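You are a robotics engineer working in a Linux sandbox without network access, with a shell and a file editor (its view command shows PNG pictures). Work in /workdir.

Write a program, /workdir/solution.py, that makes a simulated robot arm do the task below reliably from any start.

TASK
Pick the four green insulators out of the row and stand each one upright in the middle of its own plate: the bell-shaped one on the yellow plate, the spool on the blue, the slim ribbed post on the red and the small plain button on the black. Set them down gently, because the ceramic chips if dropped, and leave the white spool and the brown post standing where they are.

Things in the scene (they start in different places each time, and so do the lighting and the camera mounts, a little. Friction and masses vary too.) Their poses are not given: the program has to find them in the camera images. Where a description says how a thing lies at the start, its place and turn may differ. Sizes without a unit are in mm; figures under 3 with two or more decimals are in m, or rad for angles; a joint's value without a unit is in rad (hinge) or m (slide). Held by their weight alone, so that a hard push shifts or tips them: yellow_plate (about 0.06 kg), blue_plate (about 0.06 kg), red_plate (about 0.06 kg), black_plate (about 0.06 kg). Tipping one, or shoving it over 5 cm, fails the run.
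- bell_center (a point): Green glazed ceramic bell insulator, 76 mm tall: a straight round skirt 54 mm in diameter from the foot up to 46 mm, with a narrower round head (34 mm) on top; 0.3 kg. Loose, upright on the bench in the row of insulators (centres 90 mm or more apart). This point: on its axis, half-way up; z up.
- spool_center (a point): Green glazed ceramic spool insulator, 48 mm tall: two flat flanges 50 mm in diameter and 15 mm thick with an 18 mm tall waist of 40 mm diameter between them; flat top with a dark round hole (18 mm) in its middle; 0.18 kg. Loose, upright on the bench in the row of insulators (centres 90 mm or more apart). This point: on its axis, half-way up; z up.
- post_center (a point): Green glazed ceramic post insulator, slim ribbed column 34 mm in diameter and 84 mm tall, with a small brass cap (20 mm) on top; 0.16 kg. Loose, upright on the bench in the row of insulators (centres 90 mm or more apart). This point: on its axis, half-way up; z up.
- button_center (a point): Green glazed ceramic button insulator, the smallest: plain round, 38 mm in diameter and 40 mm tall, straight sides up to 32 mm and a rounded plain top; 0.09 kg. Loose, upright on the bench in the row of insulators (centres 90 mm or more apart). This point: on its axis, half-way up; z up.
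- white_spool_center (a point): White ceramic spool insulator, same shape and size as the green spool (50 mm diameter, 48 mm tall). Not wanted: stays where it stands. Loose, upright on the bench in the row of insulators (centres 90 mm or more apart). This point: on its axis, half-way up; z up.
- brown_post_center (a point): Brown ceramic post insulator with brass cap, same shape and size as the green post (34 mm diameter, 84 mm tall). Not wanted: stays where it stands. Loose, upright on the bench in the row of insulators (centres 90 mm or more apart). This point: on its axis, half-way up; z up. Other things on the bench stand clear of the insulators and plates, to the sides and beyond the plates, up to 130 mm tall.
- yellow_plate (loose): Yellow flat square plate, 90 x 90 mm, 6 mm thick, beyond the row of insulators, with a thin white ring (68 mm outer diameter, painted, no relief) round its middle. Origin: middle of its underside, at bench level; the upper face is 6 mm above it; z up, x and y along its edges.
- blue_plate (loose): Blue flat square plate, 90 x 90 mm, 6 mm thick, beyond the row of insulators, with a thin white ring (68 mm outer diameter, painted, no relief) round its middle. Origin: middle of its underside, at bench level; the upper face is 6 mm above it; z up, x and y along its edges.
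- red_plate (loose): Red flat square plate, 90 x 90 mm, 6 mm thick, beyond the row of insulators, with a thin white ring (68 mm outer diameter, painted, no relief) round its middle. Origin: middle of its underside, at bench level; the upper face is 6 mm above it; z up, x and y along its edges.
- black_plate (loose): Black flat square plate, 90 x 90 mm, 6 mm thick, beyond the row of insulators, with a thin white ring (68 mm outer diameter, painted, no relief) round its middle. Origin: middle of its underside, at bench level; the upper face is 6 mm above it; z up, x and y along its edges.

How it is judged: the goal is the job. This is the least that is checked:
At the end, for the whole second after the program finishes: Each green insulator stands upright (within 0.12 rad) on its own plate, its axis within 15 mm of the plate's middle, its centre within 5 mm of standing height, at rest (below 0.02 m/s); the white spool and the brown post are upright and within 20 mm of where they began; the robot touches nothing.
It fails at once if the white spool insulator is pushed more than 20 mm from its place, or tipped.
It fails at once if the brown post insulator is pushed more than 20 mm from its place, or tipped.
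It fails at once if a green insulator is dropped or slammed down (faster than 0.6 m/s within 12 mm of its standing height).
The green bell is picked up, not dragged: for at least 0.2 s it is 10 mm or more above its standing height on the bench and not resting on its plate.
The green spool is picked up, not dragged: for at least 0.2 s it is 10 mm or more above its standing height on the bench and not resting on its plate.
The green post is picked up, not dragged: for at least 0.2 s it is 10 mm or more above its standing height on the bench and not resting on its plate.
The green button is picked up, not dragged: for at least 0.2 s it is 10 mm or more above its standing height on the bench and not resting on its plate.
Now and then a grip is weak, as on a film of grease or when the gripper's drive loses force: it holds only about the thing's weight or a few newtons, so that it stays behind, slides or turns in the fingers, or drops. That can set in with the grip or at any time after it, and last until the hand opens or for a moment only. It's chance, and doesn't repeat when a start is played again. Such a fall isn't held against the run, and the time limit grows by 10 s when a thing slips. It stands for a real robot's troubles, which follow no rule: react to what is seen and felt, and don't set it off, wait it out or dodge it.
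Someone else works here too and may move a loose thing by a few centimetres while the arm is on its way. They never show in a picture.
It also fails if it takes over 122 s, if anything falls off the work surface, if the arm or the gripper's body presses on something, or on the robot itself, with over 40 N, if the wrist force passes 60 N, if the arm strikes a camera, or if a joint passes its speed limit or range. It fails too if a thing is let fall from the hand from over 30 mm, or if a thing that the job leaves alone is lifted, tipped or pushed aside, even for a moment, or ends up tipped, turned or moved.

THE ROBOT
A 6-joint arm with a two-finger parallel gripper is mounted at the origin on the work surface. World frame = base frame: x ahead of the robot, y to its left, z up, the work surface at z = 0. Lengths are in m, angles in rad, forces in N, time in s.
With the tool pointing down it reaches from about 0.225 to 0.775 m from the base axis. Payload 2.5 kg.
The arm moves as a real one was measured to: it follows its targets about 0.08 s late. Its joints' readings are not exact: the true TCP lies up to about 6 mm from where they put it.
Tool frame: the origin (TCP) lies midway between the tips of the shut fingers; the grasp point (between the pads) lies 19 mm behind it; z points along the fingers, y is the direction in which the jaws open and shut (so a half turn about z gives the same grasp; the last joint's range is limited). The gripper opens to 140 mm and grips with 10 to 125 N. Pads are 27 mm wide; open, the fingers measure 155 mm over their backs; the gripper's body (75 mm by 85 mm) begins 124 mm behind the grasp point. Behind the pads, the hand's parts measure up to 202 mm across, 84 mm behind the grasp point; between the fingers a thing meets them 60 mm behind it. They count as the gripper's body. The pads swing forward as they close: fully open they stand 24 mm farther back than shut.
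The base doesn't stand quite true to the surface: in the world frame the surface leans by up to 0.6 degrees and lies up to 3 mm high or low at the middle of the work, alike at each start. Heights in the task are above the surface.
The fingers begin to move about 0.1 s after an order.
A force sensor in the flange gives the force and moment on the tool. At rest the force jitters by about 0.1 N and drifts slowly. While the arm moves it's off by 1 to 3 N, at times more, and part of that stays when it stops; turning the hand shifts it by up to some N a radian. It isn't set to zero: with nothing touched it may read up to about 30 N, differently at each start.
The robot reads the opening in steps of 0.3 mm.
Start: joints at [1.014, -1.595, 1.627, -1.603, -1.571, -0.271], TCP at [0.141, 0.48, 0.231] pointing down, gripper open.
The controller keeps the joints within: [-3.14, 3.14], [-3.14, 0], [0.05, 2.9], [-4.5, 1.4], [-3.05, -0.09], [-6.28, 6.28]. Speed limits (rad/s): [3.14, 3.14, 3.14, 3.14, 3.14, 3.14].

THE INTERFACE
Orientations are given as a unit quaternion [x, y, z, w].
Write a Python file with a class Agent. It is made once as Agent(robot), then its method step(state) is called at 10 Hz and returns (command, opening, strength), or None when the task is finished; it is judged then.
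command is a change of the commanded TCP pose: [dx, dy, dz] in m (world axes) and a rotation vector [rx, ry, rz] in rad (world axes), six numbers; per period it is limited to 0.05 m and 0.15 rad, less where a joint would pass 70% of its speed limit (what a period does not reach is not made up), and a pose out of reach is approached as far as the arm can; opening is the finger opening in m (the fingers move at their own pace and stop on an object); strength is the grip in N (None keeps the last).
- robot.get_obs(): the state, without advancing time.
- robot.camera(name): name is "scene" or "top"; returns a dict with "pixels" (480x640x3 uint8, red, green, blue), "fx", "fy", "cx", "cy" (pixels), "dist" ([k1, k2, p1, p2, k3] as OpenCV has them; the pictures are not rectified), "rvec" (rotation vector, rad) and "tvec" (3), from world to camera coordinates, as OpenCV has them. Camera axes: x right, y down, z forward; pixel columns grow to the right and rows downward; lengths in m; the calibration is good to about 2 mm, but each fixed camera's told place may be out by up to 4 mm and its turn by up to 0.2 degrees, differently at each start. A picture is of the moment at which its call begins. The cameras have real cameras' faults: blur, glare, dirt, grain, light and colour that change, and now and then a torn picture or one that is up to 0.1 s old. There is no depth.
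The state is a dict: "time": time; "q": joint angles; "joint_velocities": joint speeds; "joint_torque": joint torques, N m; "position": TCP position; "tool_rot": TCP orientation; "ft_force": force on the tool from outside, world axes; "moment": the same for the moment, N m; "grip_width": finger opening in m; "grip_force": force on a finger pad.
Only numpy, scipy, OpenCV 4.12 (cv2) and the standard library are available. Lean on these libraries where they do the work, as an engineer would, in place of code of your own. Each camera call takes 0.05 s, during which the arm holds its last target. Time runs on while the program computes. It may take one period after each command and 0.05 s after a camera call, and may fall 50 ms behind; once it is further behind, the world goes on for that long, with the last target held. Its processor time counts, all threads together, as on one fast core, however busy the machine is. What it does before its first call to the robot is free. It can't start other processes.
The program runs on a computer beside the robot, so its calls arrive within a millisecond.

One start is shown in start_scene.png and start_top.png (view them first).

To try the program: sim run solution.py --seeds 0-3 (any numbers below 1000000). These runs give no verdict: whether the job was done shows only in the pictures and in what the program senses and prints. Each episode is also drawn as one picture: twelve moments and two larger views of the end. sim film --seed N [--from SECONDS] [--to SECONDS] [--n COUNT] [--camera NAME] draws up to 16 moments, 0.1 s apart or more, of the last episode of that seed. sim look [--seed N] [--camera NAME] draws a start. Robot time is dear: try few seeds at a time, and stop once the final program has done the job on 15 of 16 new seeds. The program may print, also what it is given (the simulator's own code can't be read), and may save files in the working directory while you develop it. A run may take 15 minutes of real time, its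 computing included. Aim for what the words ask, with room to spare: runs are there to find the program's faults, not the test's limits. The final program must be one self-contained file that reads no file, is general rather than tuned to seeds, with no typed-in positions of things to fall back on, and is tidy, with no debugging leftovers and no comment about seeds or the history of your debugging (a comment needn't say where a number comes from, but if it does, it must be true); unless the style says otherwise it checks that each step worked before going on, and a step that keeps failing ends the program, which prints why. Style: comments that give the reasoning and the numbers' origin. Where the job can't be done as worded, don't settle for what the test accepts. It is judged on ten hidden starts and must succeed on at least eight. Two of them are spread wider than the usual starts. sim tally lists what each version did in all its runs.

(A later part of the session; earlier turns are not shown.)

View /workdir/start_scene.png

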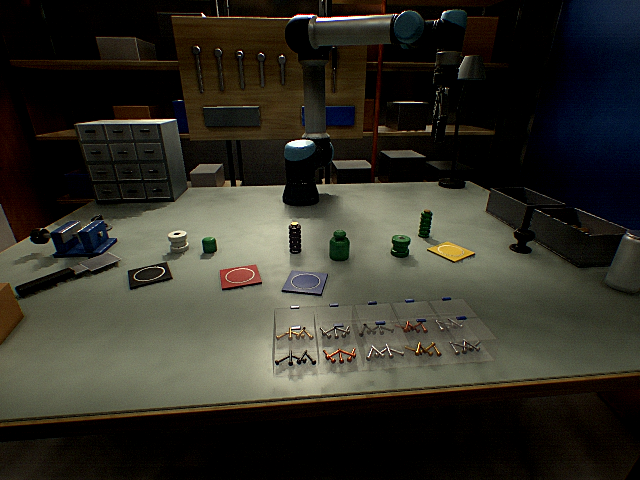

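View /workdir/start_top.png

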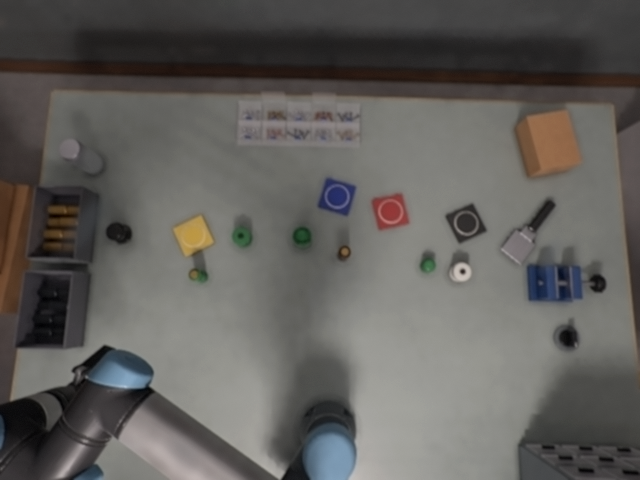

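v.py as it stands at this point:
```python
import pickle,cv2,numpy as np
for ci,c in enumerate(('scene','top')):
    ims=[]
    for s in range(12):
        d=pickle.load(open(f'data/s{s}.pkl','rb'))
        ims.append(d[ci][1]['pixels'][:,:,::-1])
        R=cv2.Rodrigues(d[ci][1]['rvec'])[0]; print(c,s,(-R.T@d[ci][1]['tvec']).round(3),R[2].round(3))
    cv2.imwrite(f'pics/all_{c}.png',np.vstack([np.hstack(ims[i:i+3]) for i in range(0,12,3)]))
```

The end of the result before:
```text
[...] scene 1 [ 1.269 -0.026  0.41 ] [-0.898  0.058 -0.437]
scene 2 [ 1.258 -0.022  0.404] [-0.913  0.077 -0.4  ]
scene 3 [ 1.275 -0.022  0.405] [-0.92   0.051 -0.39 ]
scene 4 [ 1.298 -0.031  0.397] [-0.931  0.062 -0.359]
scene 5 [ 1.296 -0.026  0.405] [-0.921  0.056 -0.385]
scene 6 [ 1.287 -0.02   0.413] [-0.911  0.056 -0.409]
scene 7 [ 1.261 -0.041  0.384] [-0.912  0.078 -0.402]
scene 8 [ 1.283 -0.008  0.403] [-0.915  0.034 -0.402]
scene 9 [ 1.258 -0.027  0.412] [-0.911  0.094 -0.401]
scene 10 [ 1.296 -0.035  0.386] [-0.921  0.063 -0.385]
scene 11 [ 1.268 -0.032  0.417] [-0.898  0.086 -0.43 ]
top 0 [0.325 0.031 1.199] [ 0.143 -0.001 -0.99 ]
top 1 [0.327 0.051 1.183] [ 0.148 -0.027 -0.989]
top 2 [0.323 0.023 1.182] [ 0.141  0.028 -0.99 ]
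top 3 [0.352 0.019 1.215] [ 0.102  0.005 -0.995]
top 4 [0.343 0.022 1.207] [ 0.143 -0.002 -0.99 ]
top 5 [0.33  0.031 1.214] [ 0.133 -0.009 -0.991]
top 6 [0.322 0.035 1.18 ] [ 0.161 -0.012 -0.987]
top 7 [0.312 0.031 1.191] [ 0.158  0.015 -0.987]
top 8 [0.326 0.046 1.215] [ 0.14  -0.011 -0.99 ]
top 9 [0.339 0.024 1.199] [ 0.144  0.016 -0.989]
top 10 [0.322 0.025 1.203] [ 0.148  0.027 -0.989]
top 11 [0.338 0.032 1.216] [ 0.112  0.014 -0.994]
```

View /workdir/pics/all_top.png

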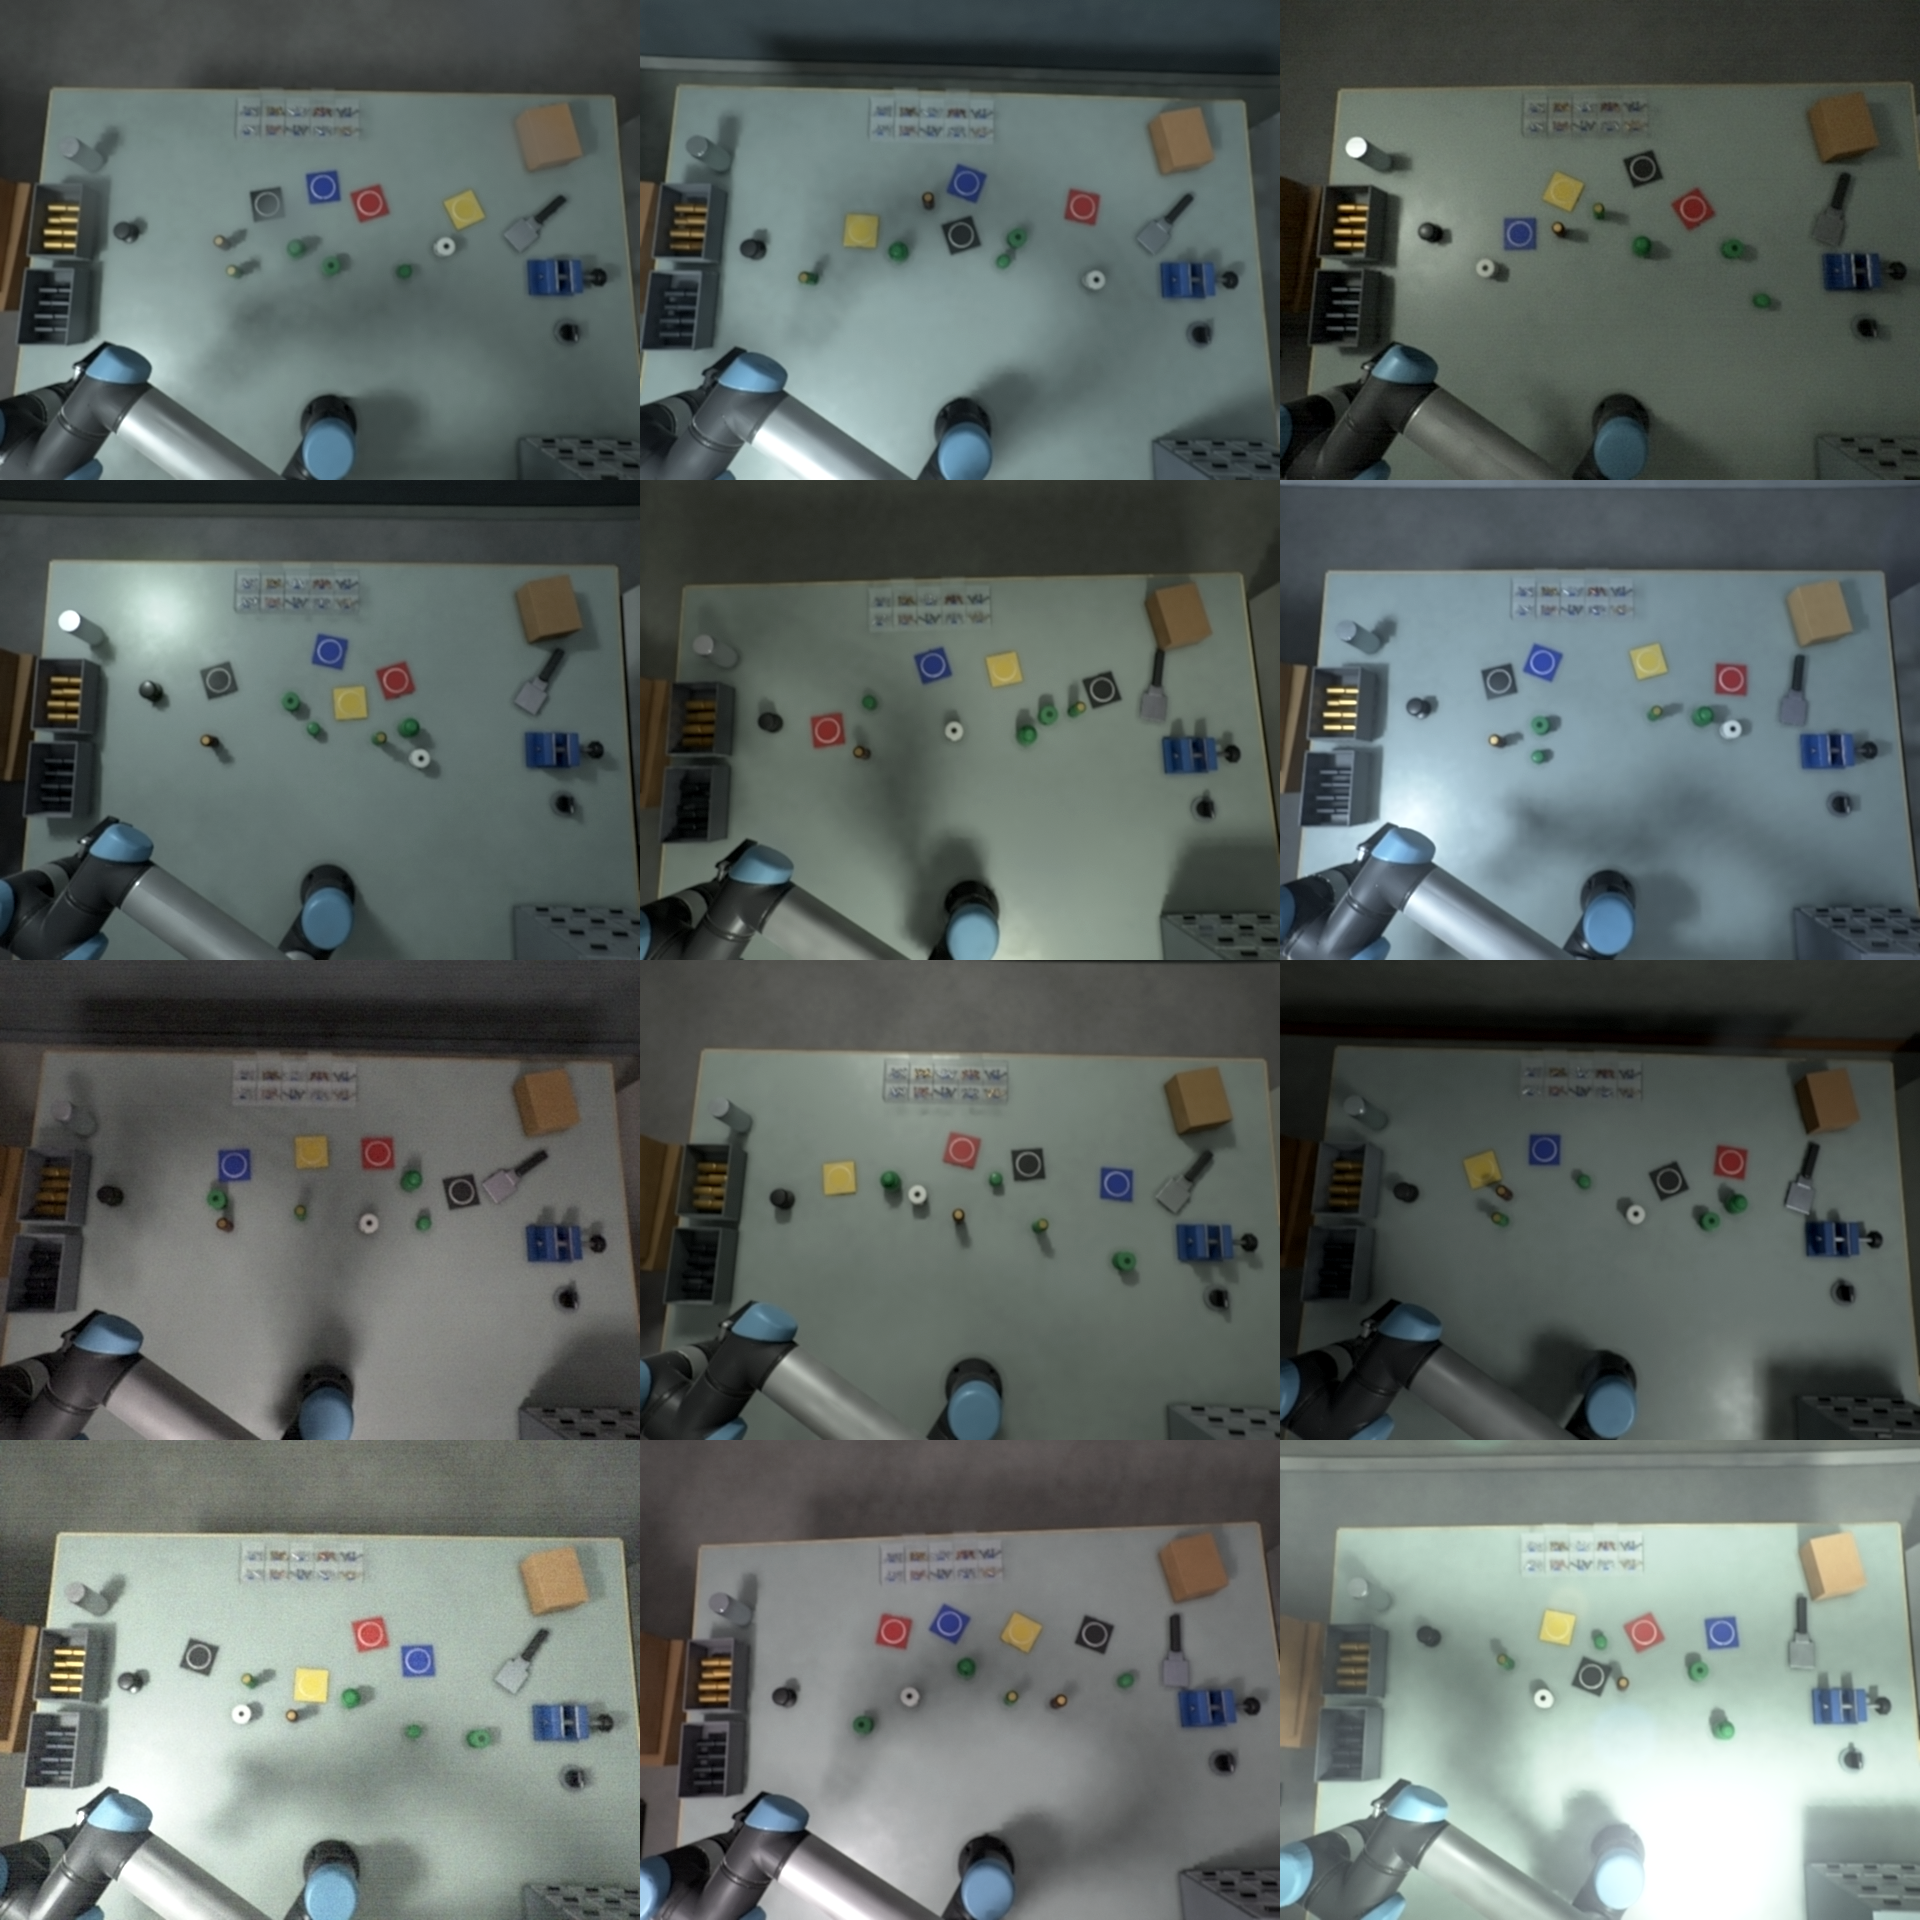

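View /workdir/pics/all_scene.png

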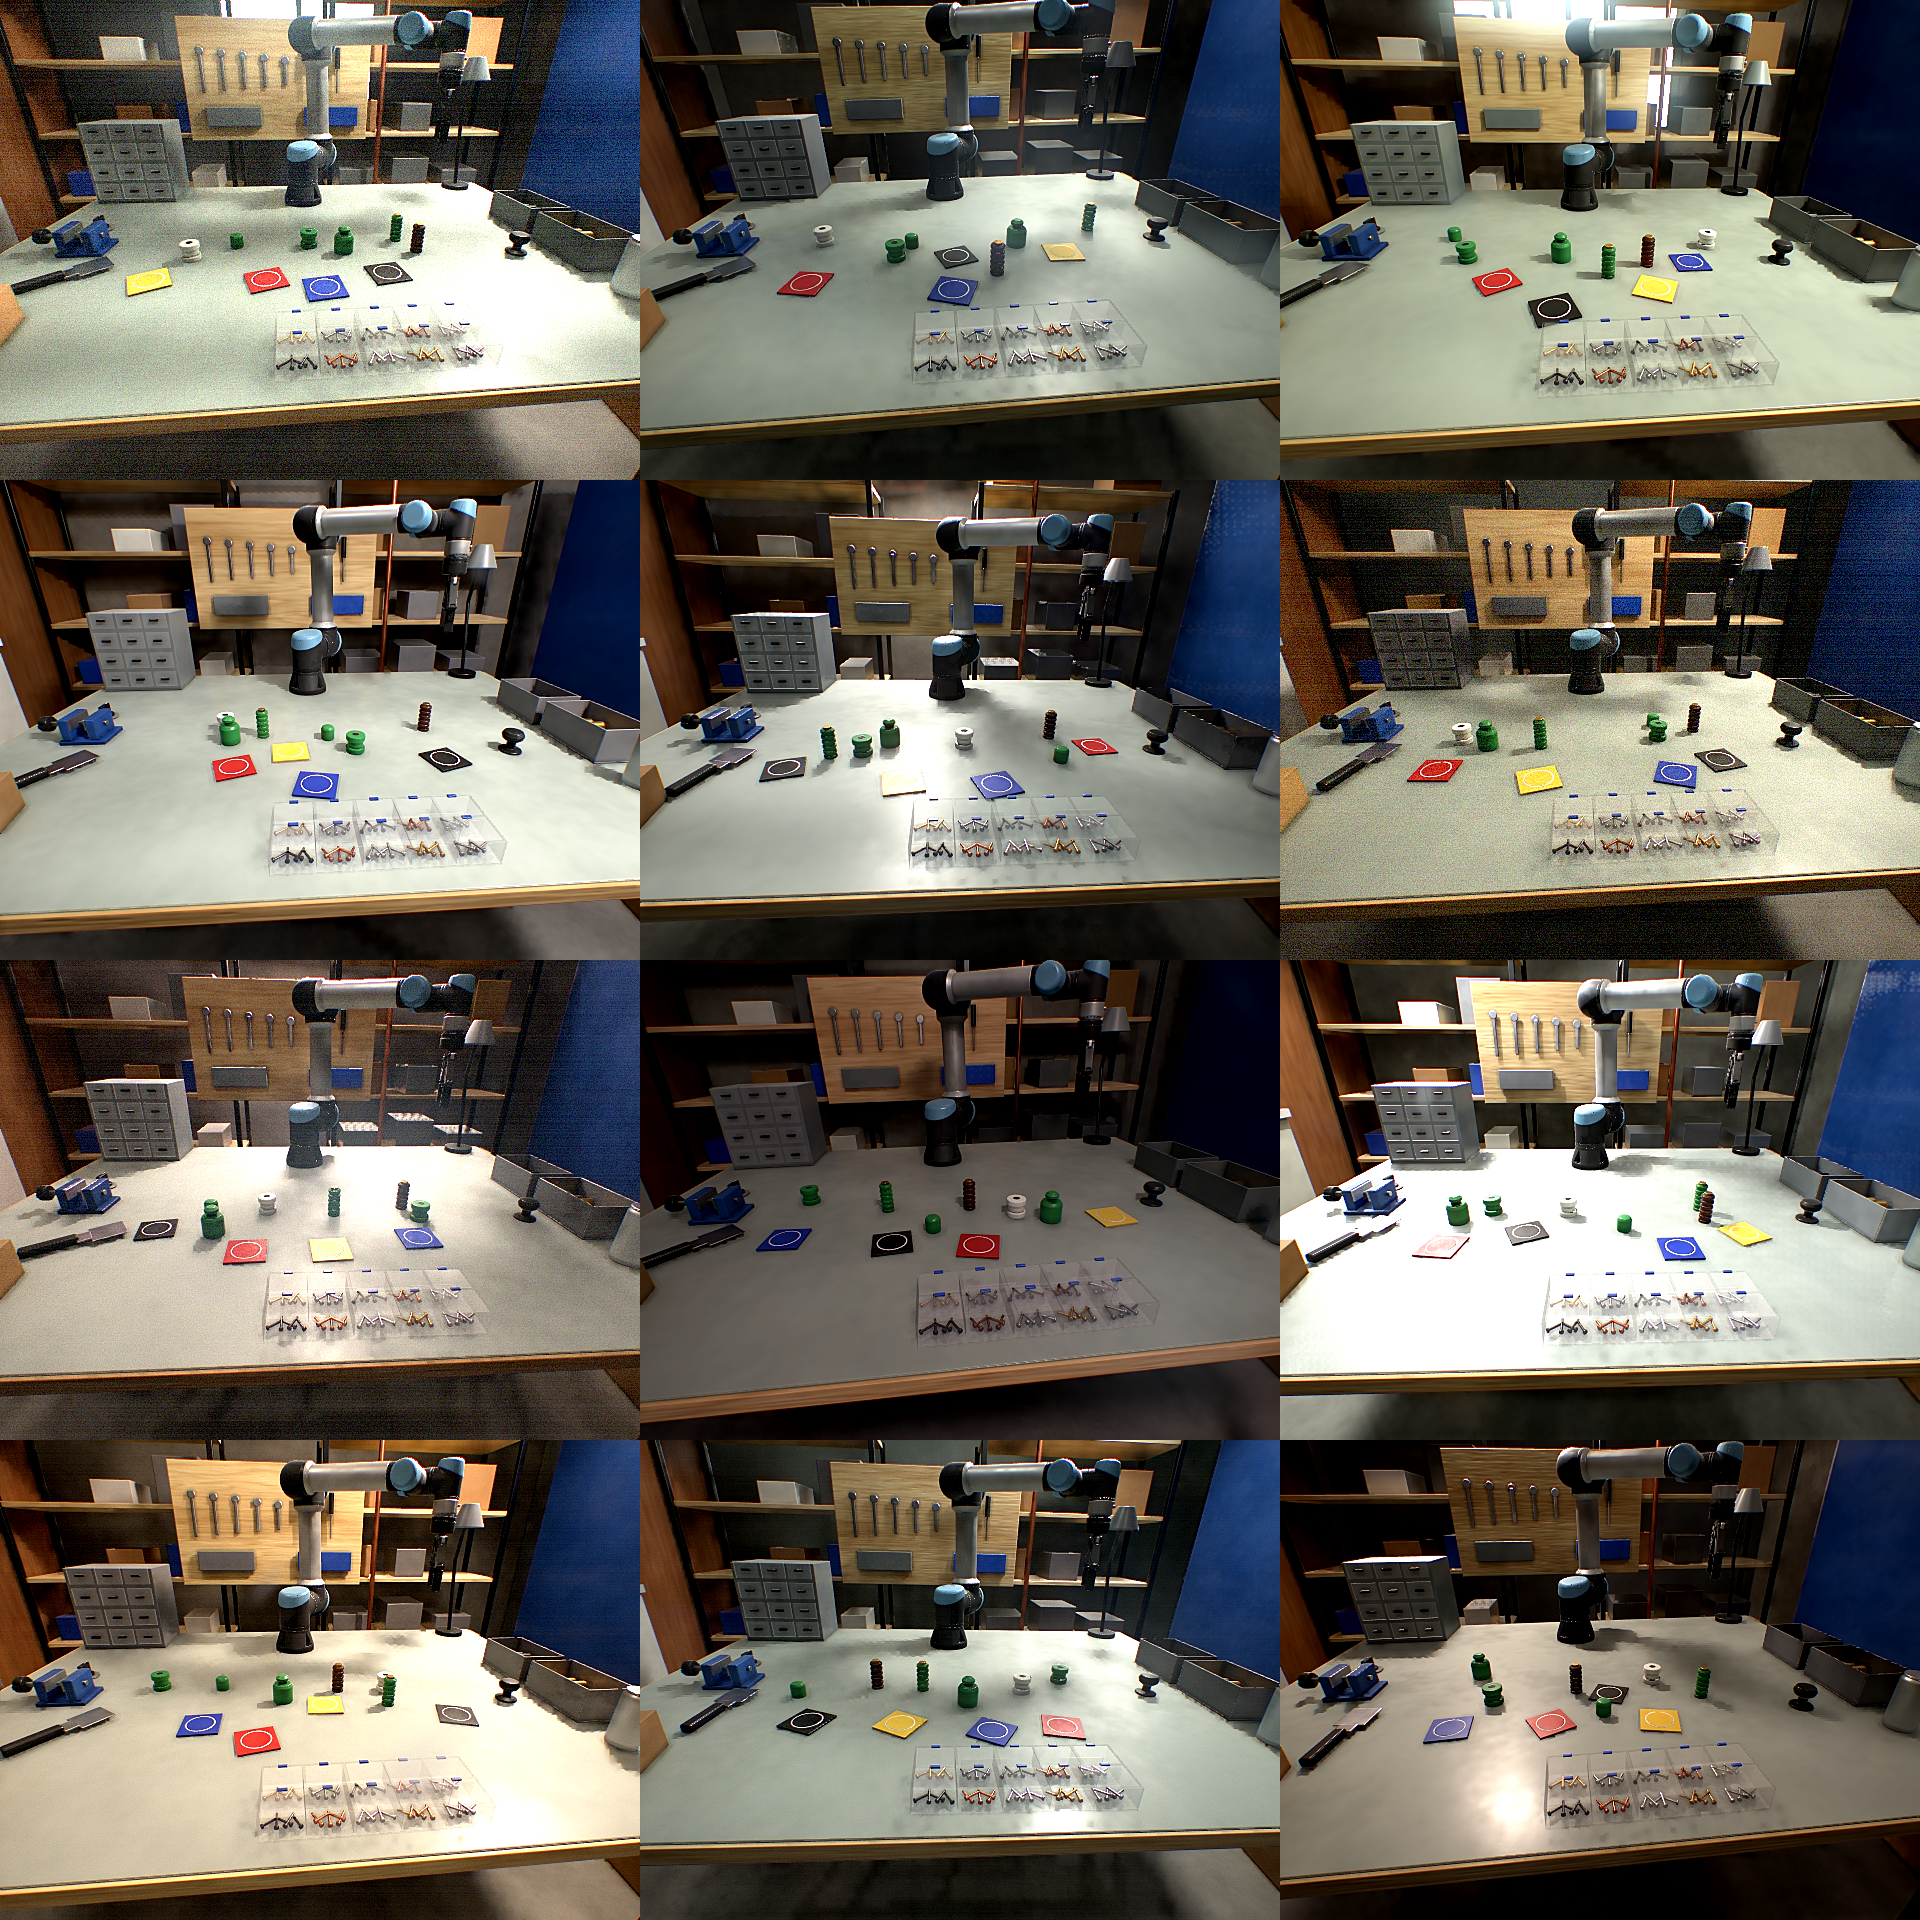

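```bash
cd /workdir; cat > v.py <<'E'
import pickle,cv2,numpy as np
rows=[]
for s in (0,6,8,11):
    d=pickle.load(open(f'data/s{s}.pkl','rb'))
    a=np.mean([x[1]['pixels'] for x in d[1::2]],0).astype('u1')[150:310,140:520,::-1]
    b=np.mean([x[1]['pixels'] for x in d[0::2]],0).astype('u1')[190:320,120:500,::-1]
    rows.append(cv2.resize(np.vstack([a,b]),None,fx=2.6,fy=2.6,interpolation=cv2.INTER_CUBIC))
    print([ [round(float(x[1]['pixels'].mean()),1) for x in d[i::2]] for i in (0,1)])
cv2.imwrite('pics/z.png',np.vstack([np.hstack(rows[:2]),np.hstack(rows[2:])]))
E
python3 v.py
```

View /workdir/pics/z.png

View /workdir/pics/film_1_0.png

```text
[[123.5, 120.4, 121.3, 122.9, 119.5], [96.8, 96.8, 96.8, 96.8, 96.8]]
[[105.9, 105.8, 105.9, 105.8, 106.0], [84.3, 84.7, 84.4, 84.4, 84.6]]
[[133.8, 133.8, 133.8, 133.8, 133.8], [62.5, 62.6, 62.8, 62.3, 62.8]]
[[69.5, 69.5, 69.5, 69.5, 69.5], [167.4, 166.7, 166.4, 167.7, 167.0]]
```

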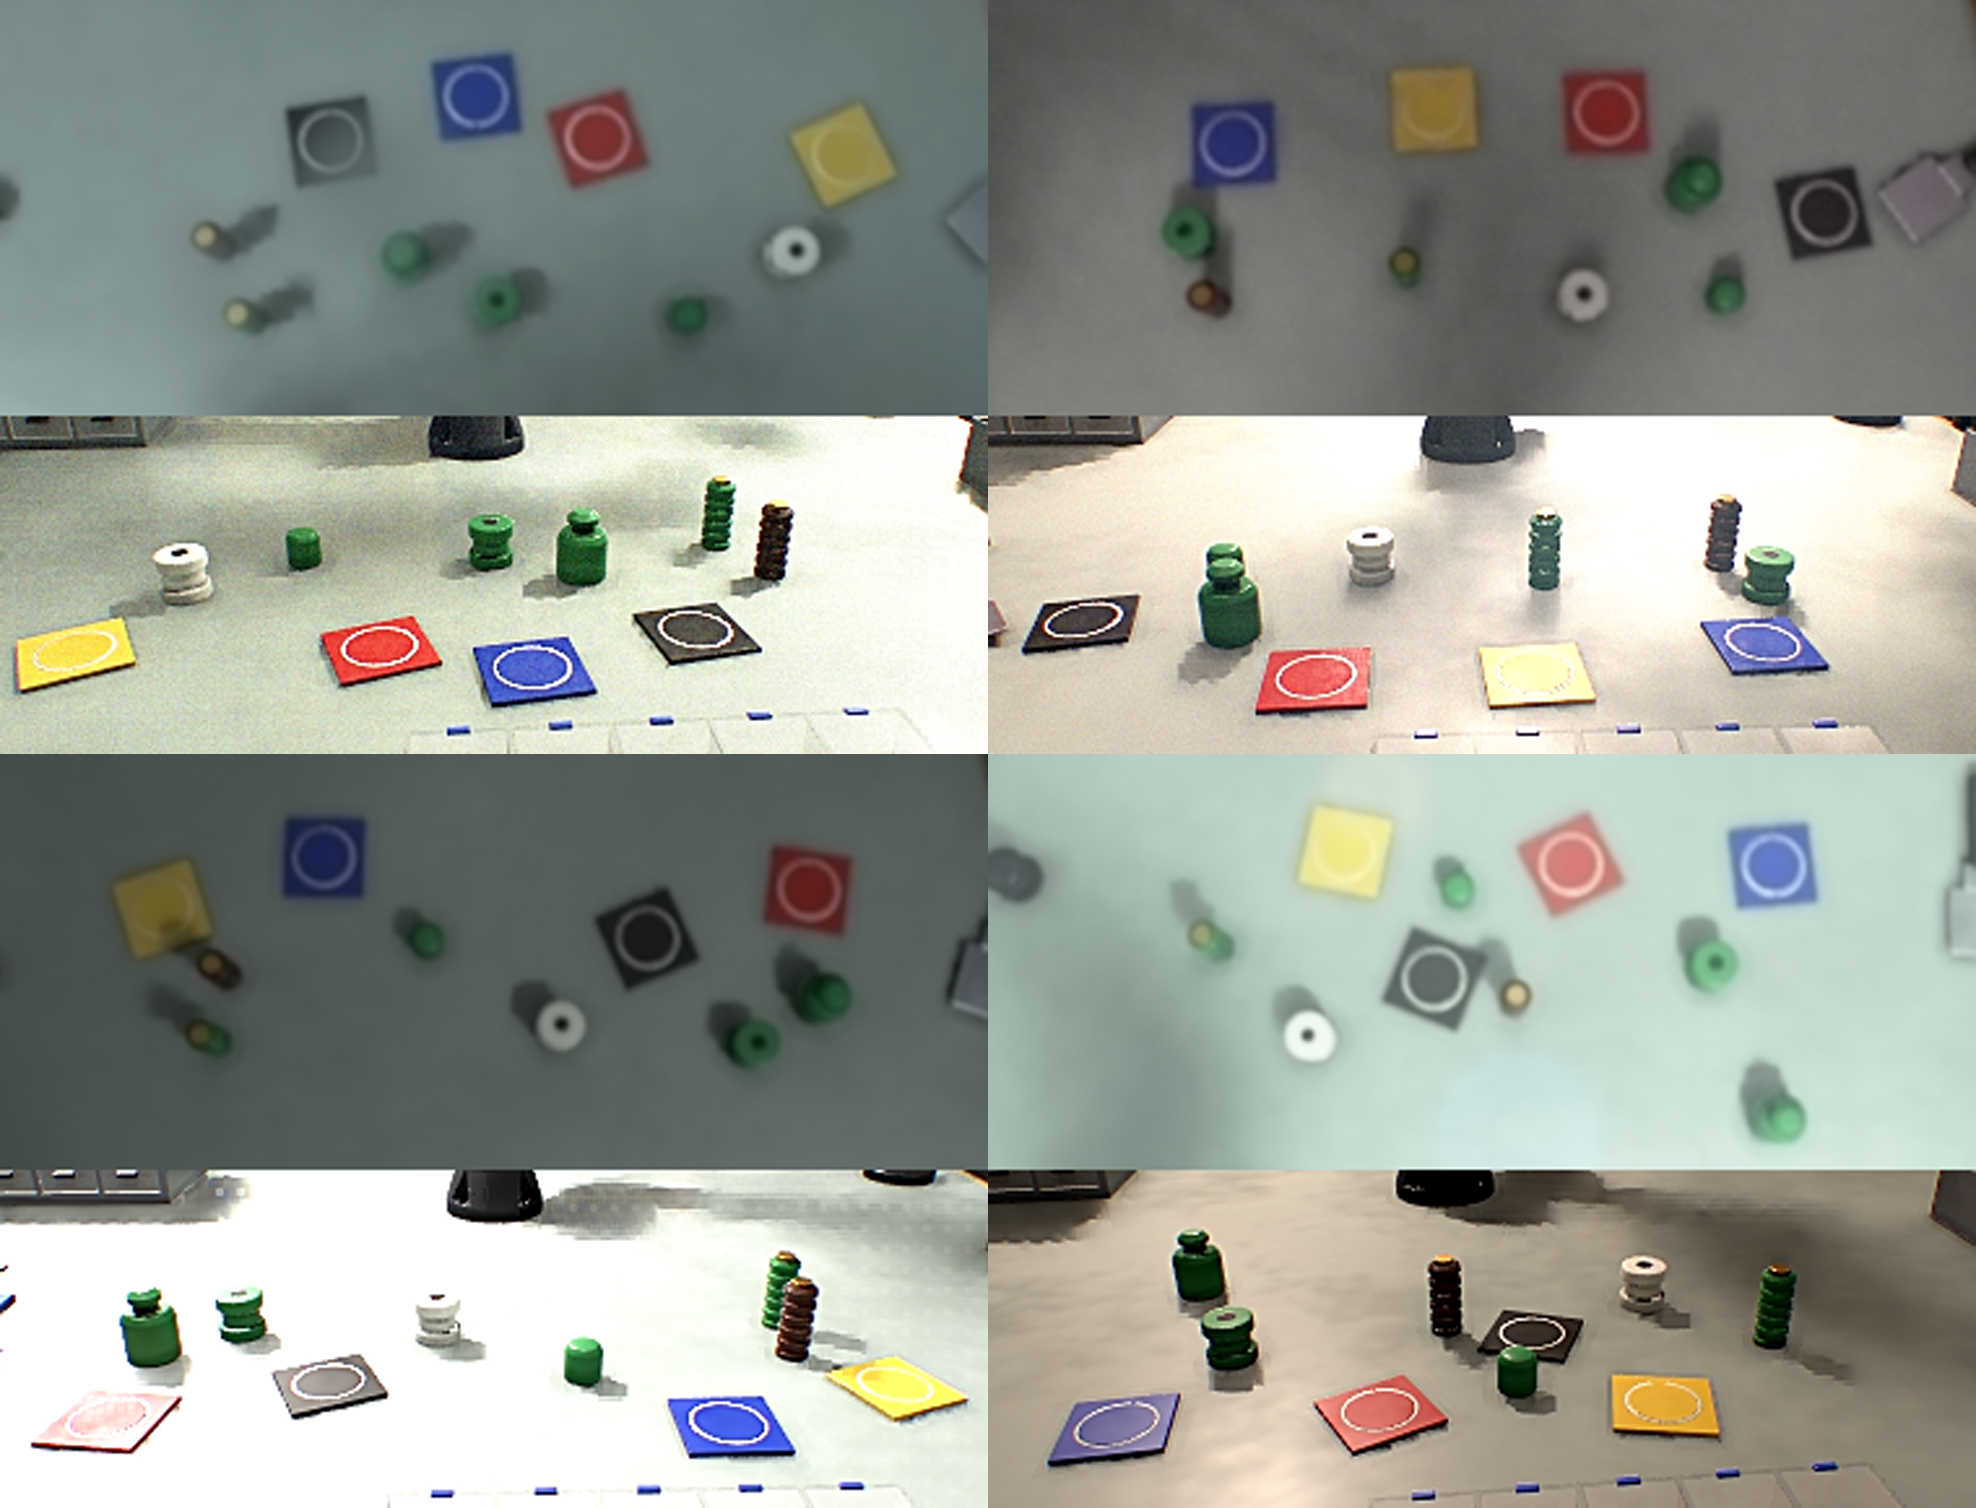

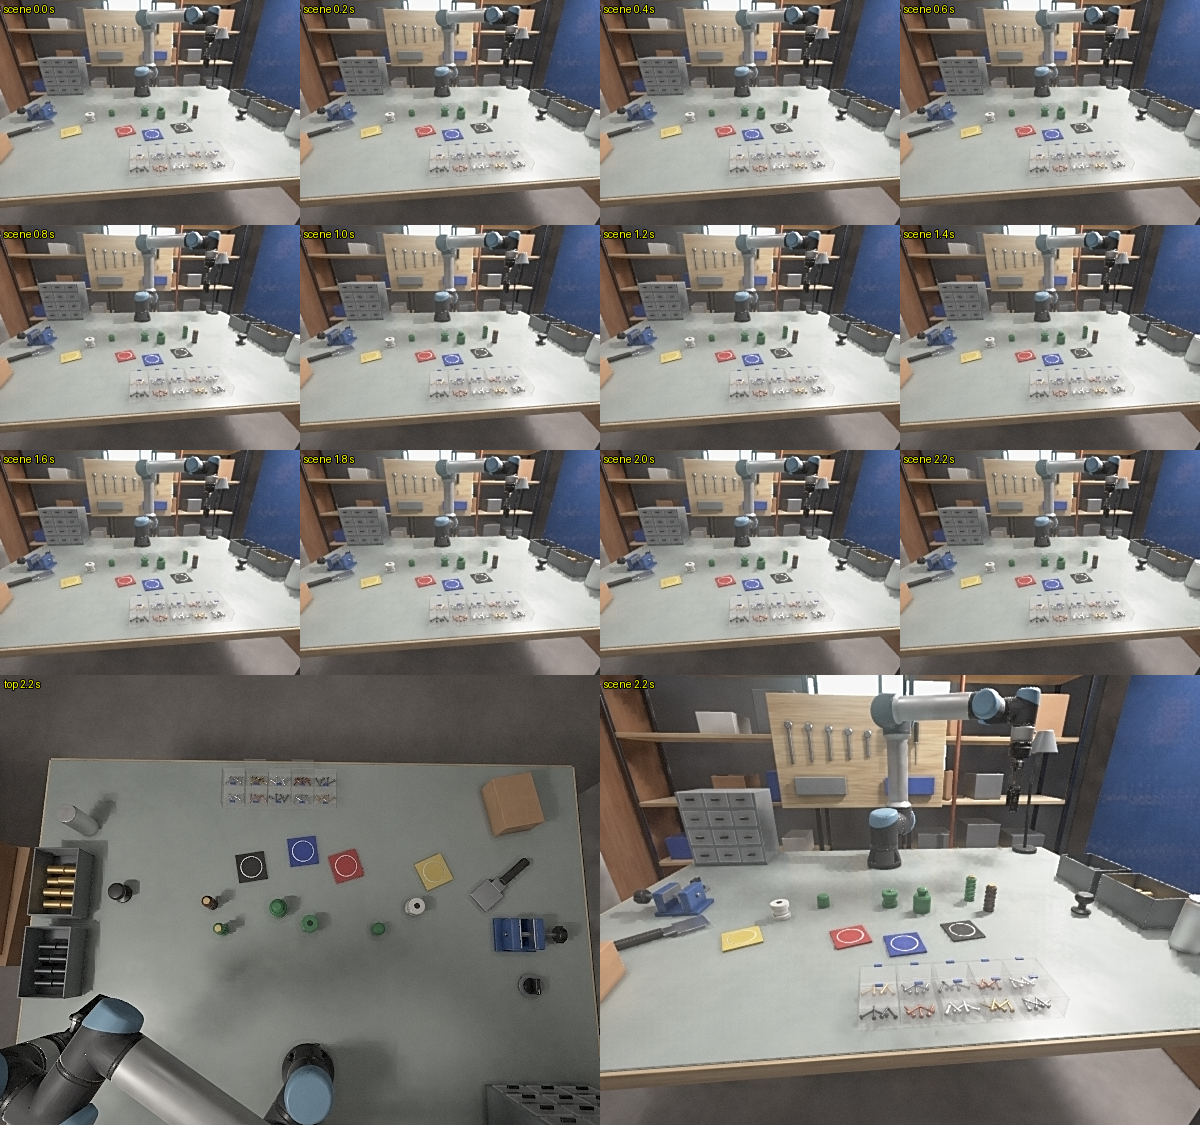

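```bash
cd /workdir; cat > v.py <<'E'
import pickle,cv2,numpy as np
out=[]
for s in (0,4,5,6,8,11):
    d=pickle.load(open(f'data/s{s}.pkl','rb'))
    col=[]
    for ci,(sl) in ((1,np.s_[150:310,110:530]),(0,np.s_[190:320,110:530])):
        a=np.median([x[1]['pixels'] for x in d[ci::2][:3]],0).astype('f4')[sl]
        bench=np.median(a.reshape(-1,3),0); print(s,ci,bench)
        a=a/bench
        r,g,b=cv2.split(a)
        f=np.minimum(g-r,g-b)/(g+0.1)
        f2=(g-r)/(g+.1)
        br=(r-g)/(r+.1)
        col.append(np.hstack([np.clip(a[:,:,::-1]*140,0,255)]+[cv2.cvtColor(np.clip(x*500+40,0,255),cv2.COLOR_GRAY2BGR) for x in (f,f2,br)]))
    out.append(np.vstack(col))
cv2.imwrite('pics/z.png',np.vstack(out))
d=pickle.load(open(f'data/s10.pkl','rb'))
a=np.mean([x[1]['pixels'] for x in d[0::2]],0).astype('u1')[205:280,140:440,::-1]
b=np.mean([x[1]['pixels'] for x in d[0::2]],0).astype('u1')[70:170,420:490,::-1]
cv2.imwrite('pics/z2.png',cv2.resize(a,None,fx=6,fy=6,interpolation=cv2.INTER_CUBIC))
E
python3 v.py
```

View /workdir/pics/z.png

View /workdir/pics/z2.png

```text
0 1 [109. 125. 123.]
0 0 [208. 215. 189.]
4 1 [101. 112. 101.]
4 0 [172. 176. 165.]
5 1 [126. 150. 159.]
5 0 [185. 184. 157.]
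6 1 [106. 106. 102.]
6 0 [224. 214. 196.]
8 1 [82. 90. 86.]
8 0 [255. 255. 249.]
11 1 [181. 204. 189.]
11 0 [154. 142. 124.]
[ WARN:0@0.448] global loadsave.cpp:1063 imwrite_ Unsupported depth image for selected encoder is fallbacked to CV_8U.
```

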